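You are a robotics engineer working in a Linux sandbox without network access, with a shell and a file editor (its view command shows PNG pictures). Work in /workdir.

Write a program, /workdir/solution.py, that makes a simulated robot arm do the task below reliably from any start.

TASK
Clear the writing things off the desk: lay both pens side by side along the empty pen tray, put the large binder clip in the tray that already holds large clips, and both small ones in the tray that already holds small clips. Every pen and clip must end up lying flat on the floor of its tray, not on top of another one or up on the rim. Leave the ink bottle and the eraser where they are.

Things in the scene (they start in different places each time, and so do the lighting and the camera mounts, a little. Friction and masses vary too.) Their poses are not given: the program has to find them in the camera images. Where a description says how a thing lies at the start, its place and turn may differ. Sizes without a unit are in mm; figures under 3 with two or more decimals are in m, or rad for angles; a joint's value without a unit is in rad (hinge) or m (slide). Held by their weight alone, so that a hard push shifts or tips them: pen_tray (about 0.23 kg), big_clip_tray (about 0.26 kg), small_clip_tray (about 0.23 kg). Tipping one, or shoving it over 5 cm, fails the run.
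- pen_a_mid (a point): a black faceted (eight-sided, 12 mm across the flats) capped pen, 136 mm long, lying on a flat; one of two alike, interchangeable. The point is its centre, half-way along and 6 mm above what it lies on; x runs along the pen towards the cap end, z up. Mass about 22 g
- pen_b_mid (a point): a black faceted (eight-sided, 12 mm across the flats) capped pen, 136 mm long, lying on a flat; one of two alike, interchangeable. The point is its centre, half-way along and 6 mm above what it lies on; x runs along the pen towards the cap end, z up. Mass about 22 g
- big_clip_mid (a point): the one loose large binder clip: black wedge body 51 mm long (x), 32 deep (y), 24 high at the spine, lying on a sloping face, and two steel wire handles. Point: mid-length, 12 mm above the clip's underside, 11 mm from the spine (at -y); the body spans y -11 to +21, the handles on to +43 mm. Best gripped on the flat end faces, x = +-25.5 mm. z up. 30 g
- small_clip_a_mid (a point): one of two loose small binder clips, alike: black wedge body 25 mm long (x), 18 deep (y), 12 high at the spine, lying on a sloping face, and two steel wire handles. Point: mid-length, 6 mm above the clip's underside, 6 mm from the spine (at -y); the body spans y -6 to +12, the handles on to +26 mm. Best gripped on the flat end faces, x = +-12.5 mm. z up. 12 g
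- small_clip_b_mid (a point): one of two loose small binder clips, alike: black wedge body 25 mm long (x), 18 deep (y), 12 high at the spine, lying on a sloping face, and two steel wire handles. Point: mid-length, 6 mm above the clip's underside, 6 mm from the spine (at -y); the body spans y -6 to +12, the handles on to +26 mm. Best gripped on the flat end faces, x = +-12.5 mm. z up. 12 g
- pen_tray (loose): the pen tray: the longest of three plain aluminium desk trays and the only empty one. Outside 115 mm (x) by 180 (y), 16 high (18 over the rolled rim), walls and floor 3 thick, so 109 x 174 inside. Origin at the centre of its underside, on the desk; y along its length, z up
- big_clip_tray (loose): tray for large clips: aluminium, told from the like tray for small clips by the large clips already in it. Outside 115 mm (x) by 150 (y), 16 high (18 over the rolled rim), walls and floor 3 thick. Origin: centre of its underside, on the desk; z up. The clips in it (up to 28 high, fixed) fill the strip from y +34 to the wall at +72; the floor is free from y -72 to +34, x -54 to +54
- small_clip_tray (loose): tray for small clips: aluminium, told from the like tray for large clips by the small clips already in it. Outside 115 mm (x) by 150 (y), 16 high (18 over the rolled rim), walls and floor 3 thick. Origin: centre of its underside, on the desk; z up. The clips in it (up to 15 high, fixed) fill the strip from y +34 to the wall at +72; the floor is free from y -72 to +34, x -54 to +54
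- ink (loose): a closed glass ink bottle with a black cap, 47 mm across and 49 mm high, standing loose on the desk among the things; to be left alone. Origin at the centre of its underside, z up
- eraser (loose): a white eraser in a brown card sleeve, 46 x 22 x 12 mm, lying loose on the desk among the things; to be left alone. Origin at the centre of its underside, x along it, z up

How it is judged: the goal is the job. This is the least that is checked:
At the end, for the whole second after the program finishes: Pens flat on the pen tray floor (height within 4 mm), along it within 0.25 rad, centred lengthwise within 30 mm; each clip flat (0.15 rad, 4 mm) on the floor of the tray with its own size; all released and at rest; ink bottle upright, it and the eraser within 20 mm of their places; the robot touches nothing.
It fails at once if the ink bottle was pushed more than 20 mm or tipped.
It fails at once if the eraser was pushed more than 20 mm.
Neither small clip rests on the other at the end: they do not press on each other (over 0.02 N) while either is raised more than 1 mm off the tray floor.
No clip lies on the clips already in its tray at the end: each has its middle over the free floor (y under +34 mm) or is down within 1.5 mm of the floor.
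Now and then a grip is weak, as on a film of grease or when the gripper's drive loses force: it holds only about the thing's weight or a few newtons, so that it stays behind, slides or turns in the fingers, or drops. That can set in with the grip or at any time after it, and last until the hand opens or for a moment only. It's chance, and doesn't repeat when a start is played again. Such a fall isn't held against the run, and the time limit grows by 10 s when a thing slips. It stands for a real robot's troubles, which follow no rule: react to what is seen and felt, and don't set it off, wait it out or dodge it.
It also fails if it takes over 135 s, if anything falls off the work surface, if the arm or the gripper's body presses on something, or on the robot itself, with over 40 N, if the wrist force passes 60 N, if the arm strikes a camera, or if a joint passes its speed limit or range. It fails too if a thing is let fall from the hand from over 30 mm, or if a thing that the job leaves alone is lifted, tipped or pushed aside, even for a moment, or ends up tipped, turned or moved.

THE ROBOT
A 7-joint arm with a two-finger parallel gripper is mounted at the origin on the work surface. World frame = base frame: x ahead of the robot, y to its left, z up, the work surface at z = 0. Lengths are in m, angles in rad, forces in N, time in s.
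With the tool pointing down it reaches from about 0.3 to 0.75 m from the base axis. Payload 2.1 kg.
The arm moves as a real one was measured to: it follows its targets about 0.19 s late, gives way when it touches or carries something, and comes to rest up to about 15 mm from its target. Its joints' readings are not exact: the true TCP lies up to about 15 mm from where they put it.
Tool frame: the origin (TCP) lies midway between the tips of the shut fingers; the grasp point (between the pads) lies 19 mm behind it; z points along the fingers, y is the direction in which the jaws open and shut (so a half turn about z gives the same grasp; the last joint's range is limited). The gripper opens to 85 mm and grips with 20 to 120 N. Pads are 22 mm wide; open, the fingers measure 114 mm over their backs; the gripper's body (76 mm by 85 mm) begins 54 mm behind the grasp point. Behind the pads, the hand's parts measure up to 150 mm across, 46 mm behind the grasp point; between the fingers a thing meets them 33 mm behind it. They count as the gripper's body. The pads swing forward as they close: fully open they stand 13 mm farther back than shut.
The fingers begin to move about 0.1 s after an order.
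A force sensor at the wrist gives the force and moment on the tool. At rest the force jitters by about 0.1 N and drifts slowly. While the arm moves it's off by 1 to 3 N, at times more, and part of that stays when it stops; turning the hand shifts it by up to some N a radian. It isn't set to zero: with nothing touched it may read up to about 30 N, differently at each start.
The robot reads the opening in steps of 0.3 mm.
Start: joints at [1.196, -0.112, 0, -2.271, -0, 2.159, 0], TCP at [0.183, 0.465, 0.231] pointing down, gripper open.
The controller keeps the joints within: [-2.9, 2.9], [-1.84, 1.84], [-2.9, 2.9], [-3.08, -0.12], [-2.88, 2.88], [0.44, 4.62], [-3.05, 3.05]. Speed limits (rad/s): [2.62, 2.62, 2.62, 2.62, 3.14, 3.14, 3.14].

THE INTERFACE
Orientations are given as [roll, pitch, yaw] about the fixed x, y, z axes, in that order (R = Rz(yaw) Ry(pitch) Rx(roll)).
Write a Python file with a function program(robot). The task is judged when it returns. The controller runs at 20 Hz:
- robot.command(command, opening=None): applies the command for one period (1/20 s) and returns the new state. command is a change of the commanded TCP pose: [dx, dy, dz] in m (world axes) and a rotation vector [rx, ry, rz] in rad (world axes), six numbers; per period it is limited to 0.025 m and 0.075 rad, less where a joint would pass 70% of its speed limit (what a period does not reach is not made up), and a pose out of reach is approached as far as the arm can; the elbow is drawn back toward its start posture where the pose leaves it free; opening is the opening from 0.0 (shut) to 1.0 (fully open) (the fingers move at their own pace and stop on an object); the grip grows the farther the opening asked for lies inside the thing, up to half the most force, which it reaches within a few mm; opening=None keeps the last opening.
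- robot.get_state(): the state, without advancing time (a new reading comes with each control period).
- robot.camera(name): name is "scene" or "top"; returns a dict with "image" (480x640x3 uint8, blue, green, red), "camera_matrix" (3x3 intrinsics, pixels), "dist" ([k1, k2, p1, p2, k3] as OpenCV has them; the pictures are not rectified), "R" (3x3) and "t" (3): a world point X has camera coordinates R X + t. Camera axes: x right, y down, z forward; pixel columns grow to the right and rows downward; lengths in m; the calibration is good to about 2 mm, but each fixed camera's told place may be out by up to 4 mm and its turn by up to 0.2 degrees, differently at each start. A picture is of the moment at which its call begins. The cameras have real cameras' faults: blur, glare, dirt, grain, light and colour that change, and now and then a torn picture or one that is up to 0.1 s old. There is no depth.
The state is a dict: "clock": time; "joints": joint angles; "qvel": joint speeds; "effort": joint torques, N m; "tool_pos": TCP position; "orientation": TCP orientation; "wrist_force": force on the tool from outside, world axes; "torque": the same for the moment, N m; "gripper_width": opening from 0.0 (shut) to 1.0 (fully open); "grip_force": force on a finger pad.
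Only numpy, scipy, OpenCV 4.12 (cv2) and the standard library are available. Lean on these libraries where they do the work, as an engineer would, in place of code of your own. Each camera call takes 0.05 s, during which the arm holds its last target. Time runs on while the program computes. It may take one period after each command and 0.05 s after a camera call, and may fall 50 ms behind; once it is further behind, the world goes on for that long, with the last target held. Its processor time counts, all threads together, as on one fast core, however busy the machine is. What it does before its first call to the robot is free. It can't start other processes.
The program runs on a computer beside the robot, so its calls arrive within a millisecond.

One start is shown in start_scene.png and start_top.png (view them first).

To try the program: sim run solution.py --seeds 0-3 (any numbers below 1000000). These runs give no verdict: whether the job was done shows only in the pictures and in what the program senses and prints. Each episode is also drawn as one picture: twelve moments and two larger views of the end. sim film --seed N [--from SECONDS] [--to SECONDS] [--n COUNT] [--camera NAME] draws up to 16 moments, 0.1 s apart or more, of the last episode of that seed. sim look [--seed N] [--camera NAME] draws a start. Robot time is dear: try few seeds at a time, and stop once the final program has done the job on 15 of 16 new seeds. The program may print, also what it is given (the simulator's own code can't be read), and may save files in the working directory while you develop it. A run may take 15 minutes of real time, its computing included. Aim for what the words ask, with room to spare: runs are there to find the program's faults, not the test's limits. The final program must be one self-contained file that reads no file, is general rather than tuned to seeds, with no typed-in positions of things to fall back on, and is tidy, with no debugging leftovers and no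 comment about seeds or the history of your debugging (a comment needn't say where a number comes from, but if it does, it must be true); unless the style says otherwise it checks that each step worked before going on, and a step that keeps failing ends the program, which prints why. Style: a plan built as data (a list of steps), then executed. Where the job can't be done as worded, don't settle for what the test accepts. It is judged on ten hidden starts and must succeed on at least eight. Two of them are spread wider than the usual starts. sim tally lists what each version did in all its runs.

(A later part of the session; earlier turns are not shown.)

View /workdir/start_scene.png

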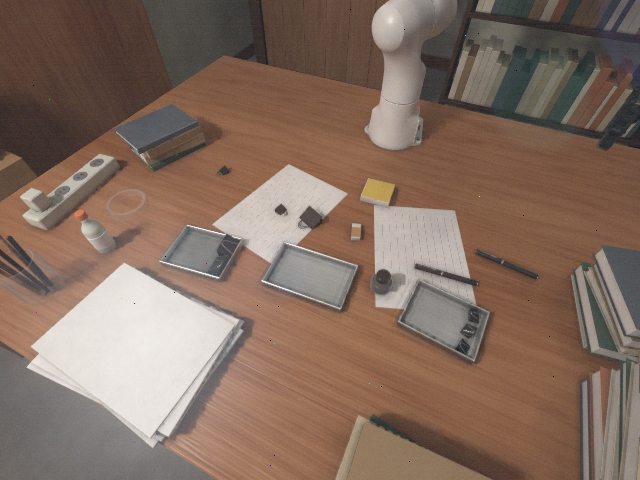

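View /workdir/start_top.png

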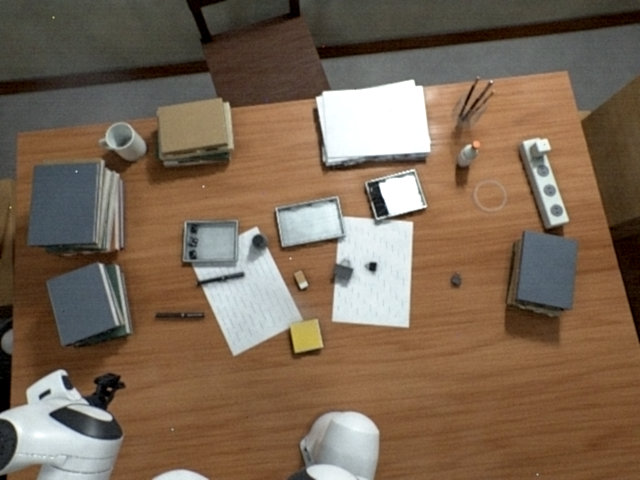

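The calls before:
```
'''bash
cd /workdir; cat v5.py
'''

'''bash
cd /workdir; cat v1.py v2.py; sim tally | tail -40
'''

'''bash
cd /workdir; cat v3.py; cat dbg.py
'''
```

```text


# ---------------------------------------------------------------- what is known of the desk

@dataclass(frozen=True)
class Handling:
    """How a kind of thing is gripped and laid down; lengths in mm."""
    width: float     # between the pads
    jaw_turn: float  # hand's yaw less the thing's
    shifts: tuple    # where along the pads it may be gripped, best first
    slots: tuple     # where its middle should go in the tray


HANDLING = {
    "pen": Handling(12, 0, (0, 8, -8, 16, -16, 24, -24, 32, -32), ((-18, 0), (18, 0))),
    "big clip": Handling(51, np.pi / 2, (0, 4, -4), ((0, -19),)),
    "small clip": Handling(25, np.pi / 2, (1, 4, -2), ((-23, -19), (23, -19))),
}


def footprint(thing):
    """Points round the thing's outline, at its full height."""
    if thing.shape is INK:
        return thing.world(np.vstack([prism(circle(23.5), 36), prism(circle(15), 49)]))
    outline = cv2.convexHull(np.float32(thing.shape.points[:, :2]))[:, 0]
    return thing.world(around(np.c_[outline, np.full(len(outline), thing.shape.height)], 16))


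def hand_clearance(pose, gap, floor, points):
    """The room round the fingers when they stand on the floor at pose (x, y, yaw)."""
    local = np.abs(to_local(pose, points)) - [0, gap / 2]
    return min(box_distance(local[points[:, 2] > floor + bottom], [-half, inner], [half, outer]).min(initial=0.1)
               for half, inner, outer, bottom, _ in np.array(FINGER_BOXES) * MM)


class Desk:
    """The trays and things, as last seen or put."""

    def __init__(self, robot):
        self.robot = robot
        self.warps = [np.eye(2, 3)] * 2
        views = self.photograph()
        self.trays = find_trays(views)
        self.warps = [view.warp for view in views]
        sights = [first_sight(view, sigma, self.trays.values()) for view, sigma in zip(views, CAMERA_BLUR.values())]
        things = find_things(sights, self.trays.values())
        self.items = [t for t in things if t.shape.kind in HANDLING]
        self.others = [t for t in things if t not in self.items]
        self.lost = set()   # items that may be anywhere
        self.scene_view, self.backdrop = views[0], sights[0].image.copy()
        self.empty = []     # each camera's map with the items painted out
        for sight in sights:
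            hole = np.any([t.mask(sight.view, 5) for t in self.items], 0) & (tray_mask(sight.view, self.trays.values()) == 0)
            hole &= ~np.any([t.mask(sight.view, 0) for t in self.others], 0)
            self.empty.append(paint_over(sight.image, hole, sight.bare & ~sight.taken & ~hole))
        DBG.setdefault("looks", []).append((sights, [Thing(t.shape, t.pose.copy(), t.floor) for t in things]))  #DBG
        print([(t.shape.kind, t.pose.round(3).tolist(), round(float(t.score), 2)) for t in things])  #DBG

    def photograph(self):
        frames = [[self.robot.camera(name) for name in CAMERA_BLUR] for _ in range(5)]
        return [View(series, warp) for series, warp in zip(zip(*frames), self.warps)]

    def floor_at(self, xy):
        return TRAY_WALL if any(tray.covers(xy) for tray in self.trays.values()) else 0.0

    def obstacles(self, xy, radius, but=None):
        points = np.vstack([tray.obstacle_points() for tray in self.trays.values()]
                           + [footprint(t.as_it_is()) for t in self.items + self.others if t is not but])
        return points[length(points[:, :2] - xy) < radius]

    def lift_out(self, item):
        """Note that the item has left its place."""
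        gone = item.as_it_is().mask(self.scene_view, 5)
        self.backdrop[gone] = self.empty[0][gone]

    def look_again(self):
        """Find every item anew, by how the pictures differ from the desk without them."""
        sights = []
        for view, sigma, empty in zip(self.photograph(), CAMERA_BLUR.values(), self.empty):
            image = view.map()
            background = empty * median(128 * (image + 5) / (empty + 5), 51) / 128
            change = cv2.morphologyEx(length(blur(image - background, 0.7)) / (length(background) + 60),
                                      cv2.MORPH_OPEN, disc(1))
            sights.append(Sight(view, image, sigma, scaled(change), np.zeros(MAP_SHAPE, bool), background=background))
        self.backdrop = sights[0].image.copy()
        unsure, missing = [], []
        for item in sorted(self.items, key=lambda t: -t.shape.radius):
            there = fit_thing(sights, item.shape, item.world(item.shape.middle)[:2], item.pose[2], item.floor, yaws=1)
            if item in self.lost or item.standing or there.score < 0.3:
                unsure.append((item, there))
            else:
                self.update(sights, item, there)
        for item, there in unsure:
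            best = self.search(sights, item.shape, there)
            if item not in self.lost and not item.standing and there.score > 0.5 * best.score:
                best = there
            if best.score < 0.05:
                missing.append(item.shape.kind)
            else:
                self.update(sights, item, best)
        DBG["looks"].append((sights, [t.as_it_is() for t in self.items]))  #DBG
        if missing:
            raise StepFailed("cannot see the " + " or the ".join(missing))

    def search(self, sights, shape, guess):
        """The best fit anywhere for a thing that may have fallen: flat, perched on something, or standing."""
        def best_of(things):
            return max(things, key=lambda t: t.score)

        flat = best_of([guess] + [fit_thing(sights, shape, xy, yaw, self.floor_at(xy))
                                  for xy, yaw in spots(sights, shape, 3, WORK_AREA)])
        xy = flat.world(shape.middle)[:2]
        floor = self.floor_at(xy)
        fixed = [tray.obstacle_points() for tray in self.trays.values()] + [footprint(t) for t in self.others]
        near = distance_to(flat, np.vstack(fixed)) < 12 * MM
        raised = [fit_thing(sights, shape, xy, flat.pose[2], z * MM) for z in (9, 16, 23)] if near else []
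        standing = [fit_thing(sights, other, xy, 0, floor) for other in STANDING.get(shape, [])]
        print("   search", round(flat.score, 2), np.round([t.score for t in raised], 2), np.round([t.score for t in standing], 2))  #DBG
        lying = best_of([flat] + [t for t in raised if t.score > 1.15 * flat.score])
        odds = 0.85 if shape is BIG_CLIP else 1.05   # with its shadow, a standing large clip looks much like a flat one
        return best_of([t for t in standing if t.score > odds * lying.score] or [lying])

    def update(self, sights, item, seen):
        print("   seen", item.shape.kind, seen.pose.round(3), ((seen.pose - item.pose) * 1e3).round(), round(seen.score, 2), seen.floor, seen.shape is item.shape, (to_local(self.trays[item.shape.kind].pose, seen.pose) * 1e3).round())  #DBG
        take(sights, seen)
        item.pose, item.floor = seen.pose, seen.floor
        item.standing = None if seen.shape is item.shape else seen.shape
        self.lost.discard(item)

    def in_place(self, item):
        """Does it lie well, and leave room for its twin if that is still to come?"""
        waiting = any(t.shape is item.shape and t is not item and not self.lies_well(t) for t in self.items)
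        middle = to_local(self.trays[item.shape.kind].pose, footprint(item).mean(0))
        return self.lies_well(item) and not (waiting and abs(middle[0]) < 7 * MM)

    def lies_well(self, item):
        """Is it flat on the free floor of its tray, clear of the other items and, if a pen, straight?"""
        tray = self.trays[item.shape.kind]
        if item.standing or item.floor > TRAY_WALL:
            return False
        if box_distance(to_local(tray.pose, footprint(item)), *tray.free_floor()).max() > MM:
            return False
        if item.shape is PEN and abs(wrap(item.pose[2] - tray.pose[2] - np.pi / 2, np.pi)) > 0.15:
            return False
        outlines = {t: cv2.convexHull(np.float32(footprint(t)[:, :2] / MM)) for t in self.items}
        return all(cv2.intersectConvexConvex(outlines[item], outlines[t])[0] < 5 for t in self.items if t is not item)

    def free_spot(self, near):
        """A hand pose with bare desk all round it, its jaws square to the scene camera."""
        def merit(pose):
            room = hand_clearance(pose, PROBE_GAP, 0, points)
            return min(room, 35 * MM) - 0.03 * length(pose[:2] - near)

        points = self.obstacles(near, np.inf)
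        places = [radius * turn(bearing)[:, 0] for radius in (0.45, 0.50, 0.55) for bearing in np.arange(-0.8, 0.81, 0.05)]
        return max((np.r_[xy, np.arctan2(*(self.scene_view.centre[:2] - xy)[::-1])] for xy in places), key=merit)

    def keep_clear(self, poses, gap):
        """Refuse hand poses that would plainly hit the ink bottle or the eraser."""
        for thing in self.others:
            if thing.shape in (INK, ERASER) and min(hand_clearance(p, gap, 0, footprint(thing)) for p in poses) < -3 * MM:
                raise StepFailed(f"the {thing.shape.kind} is in the way")

    def choose_grasp(self, item):
        """The hand pose and opening that leave most room, both to the item and to all else; and that room."""
        how, options = HANDLING[item.shape.kind], []
        points = self.obstacles(item.pose[:2], 0.14, but=item)
        frame = item.pose + [0, 0, how.jaw_turn]
        if item.standing:
            frame[:2] = item.world(item.standing.middle)[:2]
        for shift, play, aside in product(how.shifts, (10, 8, 6, 4), (0, 2, -2, 4, -4)):
            pose, gap = np.r_[to_world(frame, [shift * MM, aside * MM]), frame[2]], (how.width + 2 * play) * MM
            room = hand_clearance(pose, gap, item.floor, points) / MM
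            risk = (2 * np.exp(-max(room, -3) / 3) + np.exp((abs(aside) - play) / 3)
                    + 0.25 * ((shift - how.shifts[0]) / max(how.shifts)) ** 2)
            options.append((risk, pose, gap, room * MM))
        return min(options, key=lambda option: option[0])[1:]

    def choose_place(self, item, grip, gap, hand_yaw):
        """The hand pose that lays the item, held at grip (its pose in the hand's frame), with most room round it."""
        how, tray, options = HANDLING[item.shape.kind], self.trays[item.shape.kind], []
        points = self.obstacles(tray.pose[:2], 0.16, but=item)
        low, high = item.shape.points[:, :2].min(0), item.shape.points[:, :2].max(0)
        nudges = list(product((0, -7, 7), (0,) if item.shape is PEN else (0, -14, 14)))
        angles = np.arange(8) * np.pi / 4 if item.shape is BIG_CLIP else (np.pi / 2, -np.pi / 2)
        for slot, nudge, angle in product(how.slots, nudges, angles):
            yaw = tray.pose[2] + angle
            pose = np.r_[to_world(tray.pose, np.add(slot, nudge) * MM) - turn(yaw) @ (low + high) / 2, yaw]
            hand = np.r_[pose[:2] - turn(yaw - grip[2]) @ grip[:2], yaw - grip[2]]
            bearing = np.arctan2(hand[1], hand[0])
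            hand[2] = bearing + wrap(hand[2] - bearing)
            if abs(hand[2] - bearing) < WRIST_RANGE:
                room = min(hand_clearance(hand, gap, TRAY_WALL, points), distance_to(Thing(item.shape, pose), points))
                merit = min(room / MM, 12) - 0.8 * np.hypot(*nudge) - abs(hand[2] - hand_yaw) - 20 * length(hand[:2])
                options.append((merit, hand, pose))
        return max(options, key=lambda option: option[0])[1:]

    def carry_path(self, item, start, end):
        """A low path that keeps the item away from what it must not fall on."""
        def nearness(path, thing):
            return length(path[:, :2] - thing.pose[:2]) - thing.shape.radius - item.shape.radius

        def risk(bulge):
            path = arc(start, end, bulge)
            radius = length(path[:, :2])
            if radius.min() < min(0.36, radius[0]) or radius.max() > max(0.70, radius[0], radius[-1]) + MM:
                return np.inf
            alone = sum(np.mean(np.exp(-nearness(path, t).clip(0) / 0.02)) for t in self.others if t.shape in (INK, ERASER))
            trays = sum(np.mean([tray.covers(p) for p in path]) for tray in self.trays.values())
            return 3 * alone + 0.5 * trays + 2 * abs(bulge) + 20 * max(np.abs(path[:, 1]).max() - 0.42, 0)

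        path = arc(start, end, min(np.linspace(-0.15, 0.15, 11), key=risk))
        ink = next(t for t in self.others if t.shape is INK)
        path[:, 2] = CARRY_HEIGHT if length(path[:, :2] - ink.pose[:2]).min() > 0.115 else TRAVEL_HEIGHT
        return path


# ---------------------------------------------------------------- the steps

TRAVEL_HEIGHT = 70 * MM   # of the TCP: clears the ink bottle
CARRY_HEIGHT = 46 * MM    # clears all else
PROBE_GAP = 40 * MM
TIP_CLEARANCE = 2.5 * MM   # of the closed finger tips above the floor
RELEASE_PLAY = 3.5 * MM   # on each side
WRIST_RANGE = 2.6         # of the hand's yaw, about the arm's bearing


class Job:
    """The steps of the plan. Each checks its own outcome and raises StepFailed if it is wrong."""

    def __init__(self, robot):
        self.robot, self.arm = robot, Arm(robot)
        self.desk = None
        self.calibrated = False
        self.grip = None

    def travel(self, pose):
        """Go, empty-handed, over the pose (x, y, yaw), with whichever half turn of the hand is nearer."""
        arm, bearing = self.arm, np.arctan2(pose[1], pose[0])
        turns = [t for t in wrap(pose[2] + np.array([0, np.pi]) - bearing) if abs(t) < WRIST_RANGE - 0.5]
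        yaw = bearing + min(turns, key=lambda t: abs(bearing + t - arm.goal[3]))
        arm.rise(TRAVEL_HEIGHT)
        path = arc(arm.goal, [*pose[:2], TRAVEL_HEIGHT, yaw])
        path[:, 2] = np.interp(np.linspace(0, 1, len(path)) ** 2, [0, 1], path[[0, -1], 2])
        arm.follow(path)

    def sight_hand(self, held=None):
        """Correct the calibration by where the scene camera sees the fingers; False if it does not."""
        arm = self.arm
        arm.settle(4 * MM)
        for _ in range(2):
            view = View([self.robot.camera("scene") for _ in range(3)])
            arm.step(arm.goal)
            ignore = held is not None and held.mask(view, 3)
            seen = sight_fingers(view, self.desk.backdrop, arm.tcp, arm.attitude, arm.gap, ignore)
            if seen is not None:
                ray = seen - view.centre
                bearing = np.arctan2(ray[1], ray[0])
                directions = turn(-bearing) @ np.c_[np.eye(2), -ray[:2] / ray[2]]
                edge_on = np.sin(arm.goal[3] - bearing) ** 6   # with one finger behind the other, depth is less sure
                if arm.calibration.observe(arm.state, directions, seen, [(2 + 3 * edge_on) * MM, 1.3 * MM]):
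                    return True
            print("   no sight", DBG["hand"][-1][2])  #DBG
        return False

    def learn_height(self, z, noise):
        """Tell the calibration that the TCP is at height z; False if that cannot be so."""
        return self.arm.calibration.observe(self.arm.state, np.eye(3)[2:], [0, 0, z], [noise])

    def survey(self):
        self.desk = Desk(self.robot)

    def calibrate(self):
        self.arm.gap_order = PROBE_GAP
        self.travel(self.desk.free_spot(np.mean([self.arm.goal[:2]] + [t.pose[:2] for t in self.to_do()[:1]], 0)))
        if not self.sight_hand():
            raise StepFailed("the fingers cannot be made out in the picture")
        if not (self.arm.lower(15 * MM, -25 * MM) and self.learn_height(-pad_setback(PROBE_GAP), 0.5 * MM)):
            raise StepFailed("the desk was not felt where it should be")
        self.arm.rise(TRAVEL_HEIGHT)
        self.calibrated = True

    def pick(self, item):
        arm, how = self.arm, HANDLING[item.shape.kind]
        pose, gap, room = self.desk.choose_grasp(item)
        print("   grasp", (to_local(item.pose, pose) * 1e3).round(), round(gap * 1e3), round(room * 1e3))  #DBG
        self.desk.keep_clear([pose], gap)
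        width = how.width * MM
        arm.gap_order = gap
        self.travel(pose)
        self.sight_hand()
        arm.settle(2 * MM)
        self.desk.lost.add(item)
        perched = item.floor > TRAY_WALL
        height = item.floor + (-TIP_CLEARANCE if perched else TIP_CLEARANCE) - pad_setback(width)
        if arm.lower(height + 6 * MM, height):
            if perched or room < 2 * MM:   # a fallen thing may be out of reach unless a finger stops on the rim
                height = arm.tcp[2]
            elif arm.tcp[2] > height + 4 * MM or not self.learn_height(item.floor - pad_setback(gap), MM):
                raise StepFailed("the fingers met something above the floor")
            arm.rise(height + MM)
        arm.set_gap(0)
        print("   grip", round(arm.gap * 1e3, 1), round(arm.state["grip_force"]), ((arm.tcp - arm.goal[:3]) * 1e3).round(1))  #DBG
        if not -5.5 * MM < arm.gap - width < 2 * MM:   # the pads give a few mm
            raise StepFailed(f"the fingers closed to {arm.gap / MM:.0f} mm, not {how.width} mm")
        hand = np.r_[arm.tcp[:2], arm.goal[3]]
        self.grip = np.array([to_local(hand, item.pose)[0], 0, item.pose[2] - hand[2]])
        self.grip_height = arm.tcp[2] - item.floor
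        arm.held_width = width
        arm.rise(CARRY_HEIGHT)
        self.desk.lift_out(item)

    def topple(self, item):
        """Push a standing clip over onto its underside, with the edge of the shut fingers."""
        arm, body, yaw = self.arm, item.standing.body, item.pose[2] + np.pi / 2
        x, back, front = item.standing.middle[0], body[:, 1].min(), body[:, 1].max()
        start, end, reach = to_world(item.pose, [[x, back - 16 * MM], [x, front - 2 * MM], [x, front + 10 * MM]])
        height = item.floor + 0.8 * body[:, 2].max()
        if len(self.desk.obstacles(reach, 12 * MM, but=item)):
            raise StepFailed("there is no room for it to fall")
        self.desk.keep_clear(np.linspace([*start, yaw], [*reach, yaw], 5), 0)
        arm.gap_order = 0
        self.travel(np.r_[start, yaw])
        self.sight_hand()
        self.desk.lost.add(item)
        if arm.lower(height + 6 * MM, height):
            arm.rise(arm.tcp[2] + 3 * MM)
        arm.move([*end, *arm.goal[2:]], 0.04)
        arm.hold(0.3)

    def place(self, item):
        arm = self.arm
        gap = arm.held_width + 2 * RELEASE_PLAY
        hand, pose = self.desk.choose_place(item, self.grip, gap, arm.goal[3])
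        path = self.desk.carry_path(item, arm.goal, [*hand[:2], 0, hand[2]])
        arm.rise(path[0, 2])
        arm.follow(path)
        self.sight_hand(held=Thing(item.standing or item.shape, pose, arm.goal[2] - self.grip_height))
        arm.settle(3 * MM)
        expected = TRAY_WALL + self.grip_height
        if not arm.lower(expected + 7 * MM, expected - 15 * MM):
            raise StepFailed("the tray's floor was not felt")
        height = arm.tcp[2]
        print("   down", round((height - expected) * 1e3, 1), round(arm.gap * 1e3, 1), round(arm.state["grip_force"]), ((arm.tcp - arm.goal[:3]) * 1e3).round(1))  #DBG
        if abs(height - expected) < 3 * MM:
            self.learn_height(expected, 2 * MM)
        arm.move([*hand[:2], arm.tcp[2], hand[2]])
        arm.held_width = None
        arm.set_gap(gap)
        item.pose, item.floor = pose, TRAY_WALL
        arm.rise(TRAVEL_HEIGHT)
        if height > expected + 7 * MM:
            raise StepFailed("it came down above the tray's floor")
        self.desk.lost.discard(item)

    def inspect(self):
        """Take the arm out of the cameras' way and see where everything is."""
        arm = self.arm
        arm.rise(TRAVEL_HEIGHT)
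        path = arc(arm.goal, arm.home)
        path[:, 2] = np.interp(np.linspace(1, 0, len(path)) ** 2, [0, 1], path[[-1, 0], 2])
        arm.follow(path)
        arm.hold(0.2)
        self.desk.look_again()

    def let_go(self):
        """After a failure: set down whatever is held, open a little and back off upwards."""
        arm = self.arm
        if arm.held_width:
            arm.held_width = None
            arm.lower(arm.goal[2], 0)
        if arm.gap_order == 0:
            arm.set_gap(min(arm.gap + 2 * RELEASE_PLAY, FULL_GAP))
        arm.rise(TRAVEL_HEIGHT)

    def to_do(self):
        """The items not yet in place, nearest first; but before all, any astray in a tray, and cramped ones last."""
        left = [t for t in self.desk.items if not self.desk.in_place(t)]
        cramped = {t: self.desk.choose_grasp(t)[2] < 7 * MM for t in left}
        order, here = [], self.arm.goal[:2]
        while left:
            order.append(min(left, key=lambda t: (t.floor == 0, cramped[t], length(t.pose[:2] - here))))
            left.remove(order[-1])
            here = self.desk.trays[order[-1].shape.kind].pose[:2]
        return order


# ---------------------------------------------------------------- the plan

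MAX_TRIES = 4


class Step(NamedTuple):
    action: str        # a method of Job
    item: Thing = None

    def __str__(self):
        return f"{self.action} {self.item.shape.kind}" if self.item else self.action


def make_plan(job):
    """The steps that remain, given what is known."""
    if job.desk is None:
        return [Step("survey")]
    moves = []
    for item in job.to_do():
        on_end = item.standing and item.standing is not STANDING[item.shape][0]
        if not on_end:
            moves += [Step("pick", item), Step("place", item)]
        if item.standing:
            moves.append(Step("topple", item))
            break   # what comes next depends on how it falls
    if not moves:
        return []
    return ([] if job.calibrated else [Step("calibrate")]) + moves + [Step("inspect")]


RECOVERY = [Step("let_go"), Step("inspect")]


def program(robot):
    job, failures, tries = Job(robot), Counter(), Counter()
    plan = make_plan(job)
    while plan:
        step, *plan = plan
        print(f"{robot.get_state()['clock']:5.1f} s  {step}")
        tries[step.item] += step.action in ("pick", "topple")
        if tries[step.item] > MAX_TRIES:
            print(f"Giving up: the {step.item.shape.kind} is still not in place after {MAX_TRIES} tries.")
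            return
        try:
            getattr(job, step.action)(*([step.item] if step.item else []))
        except StepFailed as why:
            print(f"         {step} failed: {why}")
            failures[step] += 1
            if failures[step] >= MAX_TRIES:
                print(f"Giving up: {step} failed {MAX_TRIES} times.")
                return
            plan = RECOVERY if job.desk else []
        plan = plan or make_plan(job)
    print("Done: both pens and all three clips were seen in their trays.")
```

```text
from collections import Counter, deque
from dataclasses import dataclass, field
from itertools import combinations, product
from typing import NamedTuple

import cv2
import numpy as np
from scipy import interpolate, ndimage, optimize
from scipy.spatial.transform import Rotation

cv2.setNumThreads(1)
MM = 0.001
DBG = {}  #DBG


class StepFailed(Exception):
    """A step did not do what it should have."""


# ---------------------------------------------------------------- geometry

def wrap(angle, period=2 * np.pi):
    return (angle + period / 2) % period - period / 2


def turn(yaw):
    c, s = np.cos(yaw), np.sin(yaw)
    return np.array([[c, -s], [s, c]])


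def to_world(pose, points):
    """Points (2D or 3D) from the frame at pose = (x, y, yaw) to the world."""
    out = np.array(points, float)
    out[..., :2] = out[..., :2] @ turn(pose[2]).T + pose[:2]
    return out


def to_local(pose, points):
    return (np.asarray(points)[..., :2] - pose[:2]) @ turn(pose[2])


def rectangle(x0, x1, y0, y1):
    return np.array([[x0, y0], [x1, y0], [x1, y1], [x0, y1]], float)


def around(corners, count):
    """Points round a polygon, count to a side."""
    return np.linspace(corners, np.roll(corners, -1, 0), count, endpoint=False).reshape(-1, corners.shape[1])


def descend(cost, start, tolerance, budget=300):
    """Nelder-Mead from start, for parameters scaled so that 1 is a fair first step."""
    simplex = start + np.eye(len(start) + 1, len(start), -1)
    return optimize.minimize(cost, start, method="Nelder-Mead", options={
        "initial_simplex": simplex, "xatol": tolerance, "fatol": np.inf, "maxfev": budget})


# ---------------------------------------------------------------- desk maps
# Pictures are projected onto the desk plane: columns along x, rows along y.

CELL = 2 * MM
MAP_ORIGIN = np.array([0.16, -0.60])
MAP_SHAPE = (600, 350)
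MAP_XY = np.dstack(np.indices(MAP_SHAPE)[::-1]) * CELL + MAP_ORIGIN
WORK_AREA = ((np.abs(MAP_XY[..., 1]) < 0.50) & (MAP_XY[..., 0] > 0.20) & (MAP_XY[..., 0] < 0.80)
             & (np.abs(np.linalg.norm(MAP_XY, axis=-1) - 0.53) < 0.27))


def to_cell(xy):
    return (np.asarray(xy) - MAP_ORIGIN) / CELL


def blur(image, sigma):
    return cv2.GaussianBlur(image, (0, 0), sigma)


def disc(radius):
    return cv2.getStructuringElement(cv2.MORPH_ELLIPSE, (2 * radius + 1,) * 2)


def median(image, size):
    return cv2.medianBlur(np.clip(image + 0.5, 0, 255).astype(np.uint8), size).astype(np.float32)


def length(colours):
    return np.sqrt(np.einsum("...i,...i", colours, colours))


def sample(image, cells):
    return ndimage.map_coordinates(image, [cells[..., 1], cells[..., 0]], order=1, mode="nearest")


def fill(canvas, cells, value=1):
    """Paint the convex hull of the cells."""
    hull = cv2.convexHull(np.round(cells * 16).astype(np.int32))
    return cv2.fillConvexPoly(canvas, hull, value, shift=4)


class View:
    """The median of some frames from one camera, which drops grain and torn frames."""

    def __init__(self, frames, warp=np.eye(2, 3)):
        first = frames[0]
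        self.image = np.median([f["image"] for f in frames], axis=0).astype(np.float32)
        self.K, self.dist, self.R = (np.array(first[k], float) for k in ("camera_matrix", "dist", "R"))
        self.centre = -self.R.T @ first["t"]
        self.warp = warp

    def pixels(self, points):
        rays = (points - self.centre) @ self.R.T
        xy = rays[..., :2] / rays[..., 2:]
        r2 = (xy ** 2).sum(-1, keepdims=True)
        return xy * (1 + self.dist[0] * r2 + self.dist[1] * r2 ** 2) * np.diag(self.K)[:2] + self.K[:2, 2]

    def map(self, z=0.0):
        xy = MAP_XY @ self.warp[:, :2].T + self.warp[:, 2]
        uv = self.pixels(np.dstack([xy, np.full(MAP_SHAPE, z)])).astype(np.float32)
        return cv2.remap(self.image, uv, None, cv2.INTER_CUBIC, borderMode=cv2.BORDER_REPLICATE).clip(0, 255)

    def cells(self, points):
        """Where world points show in this camera's map of the desk plane."""
        c = self.centre
        return to_cell(c[:2] + (points[..., :2] - c[:2]) * c[2] / (c[2] - points[..., 2:]))


def register(scene, top, flat):
    """The warp that takes desk places as the scene camera has them to those of the top camera.

    It matches the edges inside the mask `flat`. All work is done in the scene camera's frame,
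    as that is the camera that sees the fingers.
    """
    def edges(view):
        blue = blur(view.map()[..., 0], 1.2)
        slope = np.dstack([cv2.Sobel(blue, -1, *d, scale=1 / 8) / (blur(blue, 6) + 10) for d in ((1, 0), (0, 1))])
        return slope / (length(slope) + 0.08)[..., None]

    a, b = edges(scene), edges(top)
    xy = MAP_XY[(length(a) > 0.3) & flat]
    xy += np.random.default_rng(0).uniform(-0.5, 0.5, xy.shape) * CELL   # so that no shift is favoured by the grid
    wanted = np.column_stack([sample(a[..., i], to_cell(xy)) for i in (0, 1)])
    middle = xy.mean(0)

    def warp(p):
        linear = turn(p[2] * 0.005) * (1 + p[3] * 0.005)
        return np.c_[linear, middle - linear @ middle + p[:2] * CELL]

    def cost(p):
        cells = to_cell(np.c_[xy, np.ones(len(xy))] @ warp(p).T)
        match = sum(sample(b[..., i], cells) * wanted[:, i] for i in (0, 1))
        return -np.mean(match.clip(0) ** 2) * (1 - 0.005 * (p[2:] ** 2).sum())

    start = min((np.array([i, j, 0.0, 0.0]) for i, j in product(range(-6, 7, 2), repeat=2)), key=cost)
    return warp(descend(cost, start, 0.05).x)


# ---------------------------------------------------------------- trays

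TRAY_WIDTH, PEN_TRAY_LENGTH, CLIP_TRAY_LENGTH = 115 * MM, 180 * MM, 150 * MM
TRAY_WALL, TRAY_RIM = 3 * MM, 17 * MM
STOCK_FROM = 34 * MM   # the clips already in a tray lie beyond this y


@dataclass
class Tray:
    pose: np.ndarray
    length: float

    def outline(self, z, grow=0.0):
        w, l = TRAY_WIDTH / 2 + grow, self.length / 2 + grow
        return to_world(self.pose, np.c_[rectangle(-w, w, -l, l), np.full(4, z)])

    def rim(self):
        return around(self.outline(TRAY_RIM, -TRAY_WALL / 2), 40)

    def free_floor(self):
        """Lower and upper (x, y) of the floor that things may lie on, in the tray's frame."""
        half = np.array([TRAY_WIDTH, self.length]) / 2 - TRAY_WALL
        return -half, half if self.length == PEN_TRAY_LENGTH else np.array([half[0], STOCK_FROM])

    def covers(self, xy):
        return (np.abs(to_local(self.pose, xy)) < np.array([TRAY_WIDTH, self.length]) / 2).all()

    def obstacle_points(self):
        points = [around(self.outline(TRAY_RIM + MM, grow), 36) for grow in (0, -TRAY_WALL)]
        if self.length == CLIP_TRAY_LENGTH:
            stock = list(product(range(-54, 55, 6), np.arange(STOCK_FROM / MM, 72, 6)))
            points.append(to_world(self.pose, prism(stock, 28)))
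        return np.vstack(points)


def search_rims(rim_maps):
    """Best rectangle score and yaw at each cell of a half-size map, for each tray length."""
    tensors = []
    for image in rim_maps:
        log = np.log(blur(image, 0.7) + 10)
        gx, gy = (cv2.Sobel(log, -1, *d, scale=1 / 8) for d in ((1, 0), (0, 1)))
        xx, yy, xy = (cv2.pyrDown((a * b).mean(-1)) for a, b in ((gx, gx), (gy, gy), (gx, gy)))
        tensors.append(np.dstack([xx - yy, 2 * xy]) / (xx + yy + 0.03 ** 2)[..., None])
    tensor = sum(tensors) / len(tensors)
    h, w = tensor.shape[:2]
    side = int(np.hypot(h, w))
    yaws = np.radians(np.arange(-90, 90, 2.5))
    scores = {PEN_TRAY_LENGTH: [], CLIP_TRAY_LENGTH: []}
    for yaw in yaws:
        warp = cv2.getRotationMatrix2D((w / 2, h / 2), np.degrees(yaw), 1)
        warp[:, 2] += (side - w) / 2, (side - h) / 2
        across = cv2.warpAffine(tensor @ np.float32([np.cos(2 * yaw), np.sin(2 * yaw)]), warp, (side, side))
        for size, stack in scores.items():
            a, b = (round((s - TRAY_WALL) / (4 * CELL)) for s in (TRAY_WIDTH, size))
            sides, ends = cv2.blur(across, (1, 2 * b - 1)), -cv2.blur(across, (2 * a - 1, 1))
            edges = np.array([np.roll(sides, a, 1), np.roll(sides, -a, 1), np.roll(ends, b, 0), np.roll(ends, -b, 0)])
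            stack.append(cv2.warpAffine((edges.min(0) + edges.mean(0)) / 2, warp, (w, h),
                                        flags=cv2.INTER_LINEAR | cv2.WARP_INVERSE_MAP))
    return {size: (np.max(stack, 0), yaws[np.argmax(stack, 0)]) for size, stack in scores.items()}


def peaks(score, size, count):
    """The (row, column) of the highest local maxima."""
    found = np.argwhere((score == cv2.dilate(score, np.ones((size, size), np.uint8))) & (score > 0))
    return sorted(map(tuple, found), key=lambda p: -score[p])[:count]


def fit_rim(tray, rim_maps):
    """The tray, moved so that its rim lies on the thin bright line that both cameras see."""
    logs = [np.log(m[..., 0] + 10) for m in rim_maps]
    ridge = blur(sum(np.tanh(cv2.morphologyEx(log, cv2.MORPH_TOPHAT, disc(2)) / 0.15) for log in logs), 0.7)
    for size in (1.0, 0.25):
        steps = np.array(list(product(range(-3, 4), repeat=3))) * size * [1.5 * MM, 1.5 * MM, 0.015]
        tray = max((Tray(tray.pose + step, tray.length) for step in steps),
                   key=lambda t: np.sqrt(sample(ridge, to_cell(t.rim()[:, :2])).reshape(-1, 4).mean(0)).sum())
    return tray


def edge_strength(tray, image, y_from, y_to):
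    """The size of the brightness steps over a band across the tray (y in mm)."""
    grid = np.dstack(np.meshgrid(np.arange(-46, 47, 2), np.arange(y_from, y_to + 1, 2))) * MM
    return np.hypot(*np.gradient(np.log(sample(image, to_cell(to_world(tray.pose, grid))) + 10))) + 1e-3


def find_trays(views):
    """The trays by the kind of thing they take. Registers the top view on the way."""
    rim_maps = [v.map(TRAY_RIM) for v in views]
    found = {size: [(score[p], Tray(np.r_[MAP_XY[2 * p[0], 2 * p[1]], yaw[p]], size)) for p in peaks(score, 21, 5)]
             for size, (score, yaw) in search_rims(rim_maps).items()}

    def apart(trio):
        shapes = [np.float32(tray.outline(0, -4 * MM)[:, :2] / MM) for _, tray in trio]
        return all(cv2.intersectConvexConvex(a, b)[0] <= 0 for a, b in combinations(shapes, 2))

    trios = [(long, *pair) for long in found[PEN_TRAY_LENGTH] for pair in combinations(found[CLIP_TRAY_LENGTH], 2)]
    trio = max(filter(apart, trios), key=lambda t: sum(score for score, _ in t), default=None)
    if trio is None or min(score for score, _ in trio) < 0.3:
        raise StepFailed("the three trays are not all to be seen")
    scene, top = views
    top.warp = register(scene, top, WORK_AREA & (tray_mask(scene, [tray for _, tray in trio], 20 * MM) == 0))
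    rim_maps[1] = top.map(TRAY_RIM)
    pen_tray, *clip_trays = (fit_rim(tray, rim_maps) for _, tray in trio)

    # The stock marks a clip tray's +y end. Large clips make one plain band with an edge in front of it;
    # small ones lie farther back, in a row full of edges.
    greys = [v.map(10 * MM).mean(-1) for v in views]
    cover = []
    for tray in clip_trays:
        if sum(edge_strength(tray, g, -56, -30).mean() - edge_strength(tray, g, 30, 56).mean() for g in greys) > 0:
            tray.pose[2] = wrap(tray.pose[2] + np.pi)
        cover.append(sum(np.log(edge_strength(tray, g, 16, 38).mean() / np.median(edge_strength(tray, g, 42, 60)))
                         for g in greys))
    small, big = (clip_trays[i] for i in np.argsort(cover))
    DBG.update(cover=np.sort(cover))  #DBG
    return {"pen": pen_tray, "big clip": big, "small clip": small}


# ---------------------------------------------------------------- background

def tray_mask(view, trays, grow=4 * MM):
    mask = np.zeros(MAP_SHAPE, np.uint8)
    for tray in trays:
        fill(mask, view.cells(np.vstack([tray.outline(0, grow), tray.outline(TRAY_RIM, grow)])))
    return mask


def oddness(image, trays):
    """How far each cell's colour is from that of every broad surface (wood, paper) around it."""
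    image = median(image, 3)
    broad = median(image, 45)
    broad[trays > 0] = -1000
    odd = length(image - broad)
    for angle in np.arange(12) * np.pi / 6:
        odd = np.minimum(odd, length(image - np.roll(broad, np.round(22 * turn(angle)[0]).astype(int), (0, 1))))
    odd[trays > 0] = 0
    return cv2.morphologyEx(odd, cv2.MORPH_OPEN, np.ones((3, 3), np.uint8))
versions 1-1: 96 runs
version 2, exp1.py: 1 runs, on seeds 0; peak wrist force 11 N, highest fall 0 mm, largest shift of a thing to be left alone 0 mm
version 3, exp2.py: 1 runs, on seeds 1; peak wrist force 21 N, highest fall 0 mm, largest shift of a thing to be left alone 6 mm
version 4, dev.py: 1 runs, on seeds 1; peak wrist force 10 N, highest fall 0 mm, largest shift of a thing to be left alone 0 mm
version 5, dev.py: 3 runs, on seeds 0-2; peak wrist force 10 N, highest fall 0 mm, largest shift of a thing to be left alone 0 mm
version 6, dev.py: 4 runs, on seeds 3-6; peak wrist force 18 N, highest fall 3 mm, largest shift of a thing to be left alone 0 mm
version 7, dev.py: 6 runs, on seeds 100-105; peak wrist force 11 N, highest fall 0 mm, largest shift of a thing to be left alone 0 mm
version 8, staged.py: 1 runs, on seeds 110; peak wrist force 12 N, highest fall 0 mm, largest shift of a thing to be left alone 0 mm
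version 9, staged.py: 1 runs, on seeds 111; peak wrist force 10 N, highest fall 3 mm, largest shift of a thing to be left alone 0 mm
version 10, staged.py: 1 runs, on seeds 110; peak wrist force 12 N, highest fall 3 mm, largest shift of a thing to be left alone 0 mm
version 11, staged.py: 1 runs, on seeds 111; peak wrist force 9 N, highest fall 0 mm, largest shift of a thing to be left alone 0 mm
version 12, staged.py: 1 runs, on seeds 111; peak wrist force 10 N, highest fall 0 mm, largest shift of a thing to be left alone 0 mm
version 13, staged.py: 1 runs, on seeds 112; peak wrist force 9 N, highest fall 1 mm, largest shift of a thing to be left alone 0 mm
The program as it stands hasn't run.
```

```text


def paint_over(image, hole, known):
    """Fill the hole from known cells, along the line whose two ends agree best, which keeps paper edges straight."""
    rows, cols = np.nonzero(hole)
    steps = np.r_[1:12, 12:44:2]
    angles = np.arange(32) * np.pi / 16
    pad = steps[-1]
    known = np.pad(known, pad)
    colours = np.pad(image, ((pad, pad), (pad, pad), (0, 0))).reshape(-1, 3)
    stride = known.shape[1]
    offsets = (np.round(np.outer(np.sin(angles), steps)) * stride + np.round(np.outer(np.cos(angles), steps)))
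    rays = ((rows + pad) * stride + cols + pad).astype(np.int32)[:, None, None] + offsets.astype(np.int32)
    hits = known.ravel()[rays]
    first = hits.argmax(-1)
    ends = colours[np.take_along_axis(rays, first[..., None], -1)[..., 0]]
    reach = np.where(hits.any(-1), steps[first], 1e4)
    (a, b), (ra, rb) = np.split(ends, 2, 1), np.split(reach, 2, 1)
    weight = ((length(a - b) + 6) * np.sqrt(ra + rb)) ** -4.0
    between = (a * rb[..., None] + b * ra[..., None]) / (ra + rb)[..., None]
    out = image.copy()
    out[rows, cols] = np.einsum("nd,ndc->nc", weight / weight.sum(1, keepdims=True), between)
    return out


# ---------------------------------------------------------------- shapes

@dataclass(eq=False)
class Shape:
    """A thing as flat-shaded convex parts, each (shade 0..2, corners, outward normal or None), and thin wires."""
    kind: str
    parts: list
    wires: list = field(default_factory=list)
    yaws: int = 12   # how many turns a search starts from
    wires_in_front: bool = False

    def __post_init__(self):
        self.body = np.vstack([corners for _, corners, _ in self.parts])
        self.points = np.vstack([self.body, *self.wires])
        self.middle = (self.body.min(0) + self.body.max(0)) / [2, 2, 2.5]
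        self.radius = length((self.points - self.middle)[:, :2]).max()
        self.height = self.points[:, 2].max()

    def rolled(self, rotation):
        """The shape stood up on the floor, about its back edge."""
        lift = [0, self.body[:, 1].min(), -rotation.apply(self.body)[:, 2].min()]
        parts = [(shade, rotation.apply(corners) + lift, None if normal is None else rotation.apply(normal))
                 for shade, corners, normal in self.parts]
        return Shape(self.kind, parts, [rotation.apply(wire) + lift for wire in self.wires], wires_in_front=True)


def prism(outline, *heights):
    return np.array([[x, y, z] for z in heights for x, y in outline]) * MM


def circle(radius):
    return [radius * turn(angle)[0] for angle in np.arange(16) * np.pi / 8]


def clip_shape(kind, half, spine, lip, height, reach):
    section = [(spine, 0), (spine, height), (lip, 2), (lip, 0)]
    corners = np.array([[x, y, z] for y, z in section for x in (-half, half)]) * MM
    loop = [(-0.52 * half, lip), (-0.27 * half, reach - 2), (0, reach - 1), (0.27 * half, reach - 2), (0.52 * half, lip)]
    return Shape(kind, [(0, corners, None), (1, corners[:4], np.array([0, -1, 0])),
                        (2, corners[2:6], np.array([0, height - 2, lip - spine]))],
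                 [prism(loop, 1), prism(loop, 3) + np.outer([0, 1, 1, 1, 0], [0, 0, 0.2 * height * MM])])


PEN = Shape("pen", [(0, np.vstack([prism(rectangle(-68, 68, -6, 6), 3.5, 8.5),
                                   prism(rectangle(-68, 68, -2.5, 2.5), 0, 12)]), None),
                    (1, prism(rectangle(-68, 68, -2.5, 2.5), 12), None),
                    *[(2, np.array([[x, side * y, z] for x in (-68, 68) for y, z in ((2.5, 12), (6, 8.5))]) * MM,
                       np.array([0, side, 0])) for side in (-1, 1)]], yaws=1)
BIG_CLIP = clip_shape("big clip", 25.5, -11, 21, 24, 43)
SMALL_CLIP = clip_shape("small clip", 12.5, -6, 12, 12, 26)
# After a fall a clip may stand on its spine or on either end. In each of these its underside faces +y.
STANDING = {clip: [clip.rolled(Rotation.from_euler("zx", [quarter * np.pi / 2, np.pi / 2])) for quarter in (0, 1, -1)]
            for clip in (BIG_CLIP, SMALL_CLIP)}
INK = Shape("ink bottle", [(0, prism(circle(22.5), 0, 29), None), (1, prism(circle(15), 34, 49), None),
                           (2, prism(circle(15), 49), None)], yaws=1)
ERASER = Shape("eraser", [(0, prism(rectangle(-23, 23, -11, 11), 0, 12), None)])
NOTE_PAD_HEIGHT = 20


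@dataclass(eq=False)
class Thing:
    shape: Shape
    pose: np.ndarray     # x, y, yaw
    floor: float = 0.0   # height of what it lies on
    score: float = 0.0   # how well it explains the pictures
    standing: Shape = None   # how it stands, if it is a clip that is not lying flat

    def as_it_is(self):
        return Thing(self.standing or self.shape, self.pose, self.floor)

    def world(self, points):
        return to_world(self.pose, points) + [0, 0, self.floor]

    def mask(self, view, grow):
        return cv2.dilate(fill(np.zeros(MAP_SHAPE, np.uint8), view.cells(self.world(self.shape.points))), disc(grow)) > 0


def box_distance(local, low, high):
    """Distance of points from a rectangle, negative inside."""
    beyond = np.maximum(low - local, local - high)
    return length(beyond.clip(0)) + beyond.max(-1).clip(max=0)


def distance_to(thing, points):
    """From the thing's bounding rectangle to the nearest of the points."""
    flat = thing.shape.points[:, :2]
    return box_distance(to_local(thing.pose, points), flat.min(0), flat.max(0)).min(initial=0.1)


# ---------------------------------------------------------------- fitting shapes to the pictures

FINE = 4   # shapes are drawn this much finer than the map
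CAMERA_BLUR = {"scene": 0.6, "top": 1.1}   # in cells


@dataclass
class Sight:
    """One camera's map of the desk, ready to be searched."""
    view: View
    image: np.ndarray
    sigma: float
    dark: np.ndarray        # evidence for black things, 0..1
    taken: np.ndarray       # cells that are accounted for
    bare: np.ndarray = None         # cells that show nothing but wood or paper
    background: np.ndarray = None   # the map without the things, where that is known


class Patch:
    """The part of a sight around some guesses, against which drawn shapes are compared."""

    def __init__(self, sight, guesses, shadow_relief=0.7):
        self.view, self.sigma, self.shadow_relief = sight.view, sight.sigma, shadow_relief
        cells = np.vstack([self.view.cells(g.world(g.shape.points)) for g in guesses])
        self.corner = (cells.min(0).astype(int) - 8).clip(0, np.array(MAP_SHAPE[::-1]) - 8)
        end = np.maximum(cells.max(0).astype(int) + 10, self.corner + 8)
        box = np.s_[self.corner[1]:end[1], self.corner[0]:end[0]]
        image = sight.image[box]
        self.size = image.shape[:2]
        area = fill(np.zeros(self.size, np.uint8), cells - self.corner)
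        if sight.background is None:
            body = np.vstack([self.view.cells(g.world(g.shape.body)) for g in guesses])
            known = sight.bare[box] & (cv2.dilate(fill(np.zeros_like(area), body - self.corner), disc(1)) == 0)
            background = paint_over(median(image, 5), ~known & ~sight.taken[box], known)
        else:
            background = sight.background[box]
        self.used = np.flatnonzero((cv2.dilate(area, disc(4)) > 0) & ~sight.taken[box])
        self.background = background.reshape(-1, 3)[self.used]
        self.change = image.reshape(-1, 3)[self.used] - self.background
        self.dark = sight.dark[box].ravel()[self.used]
        self.hue = self.background / (length(self.background)[:, None] + 1)
        self.empty_misfit = self.misfit(self.change, 0, 0)

    def draw(self, thing):
        """The share of each used cell that each shade covers; the last shade is the wires'."""
        def fine(points):
            return (self.view.cells(thing.world(points)) - self.corner + 0.5) * FINE - 0.5

        canvas = np.zeros((self.size[0] * FINE, self.size[1] * FINE, 4), np.uint8)
        wires = [np.int32(fine(wire) * 16) for wire in thing.shape.wires]
        cv2.polylines(canvas, wires, False, (0, 0, 0, 255), 3, shift=4)
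        eye = np.r_[to_local(thing.pose, self.view.centre), self.view.centre[2]]
        for shade, corners, normal in thing.shape.parts:
            if normal is None or normal @ eye > 0:
                fill(canvas, fine(corners), [255 * (i == shade) for i in range(4)])
        if thing.shape.wires_in_front:
            cv2.polylines(canvas, wires, False, (0, 0, 0, 255), 4, shift=4)
        cover = cv2.resize(canvas, self.size[::-1], interpolation=cv2.INTER_AREA) / np.float32(255)
        return blur(cover, self.sigma).reshape(-1, 4)[self.used]

    def misfit(self, residual, body, wire):
        """Summed error. Shadows beside the body and glints on the wires count for less."""
        shadow = np.einsum("ni,ni->n", residual, self.hue).clip(max=0)
        error = np.einsum("ni,ni->n", residual, residual) - self.shadow_relief * (1 - body) * shadow ** 2
        return np.sqrt(error * (1 - 0.6 * np.minimum(3 * wire, 1)) + 6 ** 2).sum() - 5 * len(residual) + 1

    def explain(self, thing):
        """The log of how much better the patch is explained with the thing, its shades free, than without."""
        cover = self.draw(thing)
        total = cover.sum(1)
        shown = self.change + total[:, None] * self.background
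        shades = np.linalg.solve(cover.T @ cover + 1e-3 * np.eye(4, dtype=np.float32), cover.T @ shown)
        misfit = self.misfit(shown - cover @ shades, total - cover[:, 3], cover[:, 3])
        return np.log(self.empty_misfit / misfit)

    def contrast(self, thing):
        """How much more evidence of something black there is on the thing than around it."""
        body = self.draw(thing)[:, :3].sum(1)
        return max(self.dark @ body / (body.sum() + 1) - self.dark @ (1 - body) / ((1 - body).sum() + 1), 0.01)


def fit_thing(sights, shape, xy, yaw=0.0, floor=0.0, yaws=None, passes=2):
    """The pose near xy at which the shape best explains both cameras' pictures."""
    stride = CELL * (1 if shape.radius < 25 * MM else 2)
    scale = np.array([stride, stride, min(1.5 * stride, 5 * MM) / shape.radius])

    def thing(p):
        x, y, angle = p * scale + [*xy, yaw]
        return Thing(shape, np.r_[[x, y] - turn(angle) @ shape.middle[:2], wrap(angle)], floor)

    def cost(p):
        return -sum(patch.explain(thing(p)) for patch in patches)

    starts = [np.array([0, 0, angle]) / scale for angle in np.linspace(0, 2 * np.pi, yaws or shape.yaws, False)]
    patches = [Patch(sight, [thing(p) for p in starts]) for sight in sights]
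    rough = sorted((descend(cost, p, 0.5, 14) for p in starts), key=lambda r: r.fun)
    best = min((descend(cost, r.x, 0.1, 70) for r in rough[:3]), key=lambda r: r.fun)
    found = thing(best.x)
    if passes > 1 and best.fun < -0.15 and length(best.x[:2]) * stride > 3 * MM:
        return fit_thing(sights, shape, found.world(shape.middle)[:2], found.pose[2], floor, yaws, passes - 1)
    patches = [Patch(sight, [found]) for sight in sights]
    found.score = -cost(best.x) * np.mean([patch.contrast(found) for patch in patches])
    return found


def evidence(sights, maps, z):
    """The cameras' maps summed as they line up at height z."""
    points = np.dstack([MAP_XY, np.full(MAP_SHAPE, z)])
    return sum(cv2.remap(m * ~s.taken, s.view.cells(points).astype(np.float32), None, cv2.INTER_LINEAR)
               for s, m in zip(sights, maps)) / len(sights)


def spots(sights, shape, count, area):
    """The likeliest (xy, yaw) for the shape: dark blobs, or bars, of about its size."""
    dark = evidence(sights, [s.dark for s in sights], shape.middle[2])
    if shape is PEN:
        yaws = np.arange(45) * np.pi / 45
        grid = np.dstack(np.mgrid[-20:21, -20:21][::-1]) * 2 * CELL
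        small, scores = cv2.pyrDown(dark), []
        for yaw in yaws:
            along, across = np.abs(grid @ turn(yaw)).transpose(2, 0, 1)
            bar = (along < 68 * MM) & (across < 5 * MM)
            beside = (along < 68 * MM) & (np.abs(across - 16 * MM) < 4 * MM)
            scores.append(cv2.filter2D(small, -1, bar / bar.sum() - beside / beside.sum()))
        score, yaw = np.max(scores, 0), yaws[np.argmax(scores, 0)]
    else:
        sigma = np.sqrt(np.ptp(shape.body, axis=0)[:2].prod()) / CELL / 3
        if shape in (BIG_CLIP, INK):
            dark = dark.clip(0.1, 0.4)   # size counts for more than contrast
        score = (blur(dark, sigma) - blur(dark, 2 * sigma))[::2, ::2]
        yaw = np.zeros_like(score)
    score = score * area[::2, ::2]
    return [(MAP_XY[::2, ::2][p], yaw[p]) for rank, p in enumerate(peaks(score, 7 if shape in (PEN, SMALL_CLIP) else 11, count))
            if rank < 3 or score[p] > 0.3 * score.max()]


def take(sights, thing, grow=2):
    for sight in sights:
        sight.taken |= thing.mask(sight.view, grow)
    return thing


def scaled(values):
    """Scaled so that the strongest marks on the desk come to 1."""
    return (values / max(np.percentile(values[WORK_AREA], 99.5), 1e-3)).clip(0, 1).astype(np.float32)


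def first_sight(view, sigma, trays):
    image, on_tray = view.map(), tray_mask(view, trays)
    odd = scaled(oddness(image, on_tray))
    red = blur(image[..., 2], 0.7)
    around = cv2.morphologyEx(red, cv2.MORPH_CLOSE, np.ones((35, 35), np.uint8))
    dark = np.sqrt(odd * scaled((around - red) / (around + 10) * (on_tray == 0)))
    bare = (cv2.dilate(np.uint8(dark > 0.35), disc(3)) | on_tray) == 0
    # Shadows on the wood are dark too, but stay brown.
    blue = blur(image[..., 0], 0.7)
    brown = (red - blue) / (red + blue + 10)
    grey, wood = np.percentile(brown[WORK_AREA & bare], [10, 70])
    dark *= np.interp(brown, [0.6 * grey + 0.4 * wood, wood], [1, 0.4]).astype(np.float32)
    return Sight(view, image, sigma, dark, on_tray > 0, bare)


def find_eraser(sights):
    """The eraser has the colours of wood and paper, so it is sought as a brown-to-white edge just 22 mm long."""
    logs = [np.log(blur(s.view.map(ERASER.height), 0.6) + 10) for s in sights]
    slope = np.dstack([cv2.Sobel(blur(sum(logs)[..., 0], 1.2), -1, *d, scale=1 / 8) for d in ((1, 0), (0, 1))])
    seeds = (length(slope) > 0.05) & WORK_AREA & (cv2.dilate(np.uint8(sights[1].taken), disc(5)) == 0)
    yaws = (np.arctan2(*slope[seeds].T[::-1])[:, None] + [-0.2, 0, 0.2]).ravel()
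    xy = np.repeat(MAP_XY[seeds], 3, axis=0)
    grid = np.array(list(product((-24, -18, -12, -6, 5, 10), (-15, -7, 0, 7, 15)))) * MM
    cells = np.round(to_cell(xy[:, None] + np.einsum("ijn,pj->npi", turn(yaws), grid))).astype(int)
    score = 0
    for log in logs:
        colours = log[cells[..., 1], cells[..., 0]].reshape(-1, 6, 5, 3)
        sleeve, end = colours[:, :4, 1:4], colours[:, 4:, 1:4]
        blue, _, red = (end.mean((1, 2)) - sleeve.mean((1, 2))).T
        sides = length(colours[:, :, [1, 3]] - colours[:, :, [0, 4]])
        by_sleeve, by_end = sides[:, :3].mean(1), sides[:, 4:].mean(1)
        flanks = np.minimum(((by_sleeve + by_end) / 2).min(1), 2 * by_sleeve.mean(1))
        uneven = length(sleeve.std((1, 2))) + length(end.std((1, 2)))
        score = score + np.min([flanks, blue, 2 * (blue - red)], axis=0) / (uneven + 0.15 + 0.3 * (red - 0.4).clip(0))
    best = np.argmax(score)
    DBG["eraser"] = [round(float(score[best]), 2), round(float(score[length(xy - xy[best]) > .03].max()), 2)]  #DBG
    return Thing(ERASER, np.r_[xy[best] - turn(yaws[best]) @ [8 * MM, 0], yaws[best]], score=score[best])


def find_note_pad(sights):
    """The yellow block of notes, as a list of one obstacle or none."""
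    yellow = blur(evidence(sights, [s.image[..., 1] - s.image[..., 0] for s in sights], NOTE_PAD_HEIGHT * MM), 1)
    broad = blur(yellow, 8) * WORK_AREA
    peak = np.unravel_index(broad.argmax(), MAP_SHAPE)
    labels, _ = ndimage.label(yellow > (broad[peak] + np.percentile(yellow[WORK_AREA], 85)) / 2)
    centre, (w, h), angle = cv2.minAreaRect(np.float32(MAP_XY[labels == labels[peak]] / MM))
    if not (50 < w < 110 and 50 < h < 110):
        return []
    shape = Shape("note pad", [(0, prism(rectangle(-w / 2, w / 2, -h / 2, h / 2), 0, NOTE_PAD_HEIGHT), None)])
    return [take(sights, Thing(shape, np.r_[np.multiply(centre, MM), np.radians(angle)]), 4)]


def find_things(sights, trays):
    """The pens, the clips, the ink bottle and the eraser on the open desk."""
    # The shadow along a tray's wall looks much like a pen, so the search keeps off the trays.
    area = WORK_AREA & (length(MAP_XY) < 0.73) & (tray_mask(sights[1].view, trays, 11 * MM) == 0)
    walls = np.vstack([tray.obstacle_points() for tray in trays])

    def candidates(shape, count):
        found = [fit_thing(sights, shape, *spot) for spot in spots(sights, shape, count, area)]
        for thing in found:
            thing.score *= np.interp(length(walls[:, :2] - thing.pose[:2]).min(), [13 * MM, 23 * MM], [0.2, 1])
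        DBG[shape.kind] = [round(float(t.score), 2) for t in found]  #DBG
        return found

    def best_pair(pairs):
        pair = max((p for p in pairs if not overlap(*p)), key=lambda p: p[0].score + p[1].score, default=None)
        if pair is None:
            raise StepFailed("not all the things are to be seen")
        return [take(sights, thing) for thing in pair]

    things = find_note_pad(sights)
    things += best_pair(combinations(candidates(PEN, 4), 2))
    things += best_pair(product(candidates(BIG_CLIP, 3), candidates(INK, 4)))
    things.append(take(sights, find_eraser(sights)))
    return things + best_pair(combinations(candidates(SMALL_CLIP, 5), 2))


def overlap(a, b):
    hulls = [cv2.convexHull(np.float32(t.world(t.shape.body)[:, :2] / MM)) for t in (a, b)]
    return cv2.intersectConvexConvex(*hulls)[0] > 0.25 * min(map(cv2.contourArea, hulls))


_program = program
def program(robot):
    import pickle
    key = int(abs(robot.camera('top')['t'][0]) * 1e7) % 100000
    print('KEY', key)
    try:
        _program(robot)
    finally:
        pickle.dump(dict(log=np.array(DBG.get('log', [])),
            hand=[(v.image.astype(np.uint8), [v.pixels(t.world(p)) for _, p, _ in t.shape.parts], sc) for v, t, sc in DBG.get('hand', [])],
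            looks=[[(s.image.astype(np.uint8), s.dark.astype(np.float16), [s.view.cells(t.world(t.shape.points)) for t in th], None if s.background is None else s.background.clip(0,255).astype(np.uint8), s.view.centre, [(t.shape.kind,t.pose,t.floor) for t in th]) for s in S] for S, th in DBG.get('looks', [])]), open(f'data/r_{key}.pkl', 'wb'))
```

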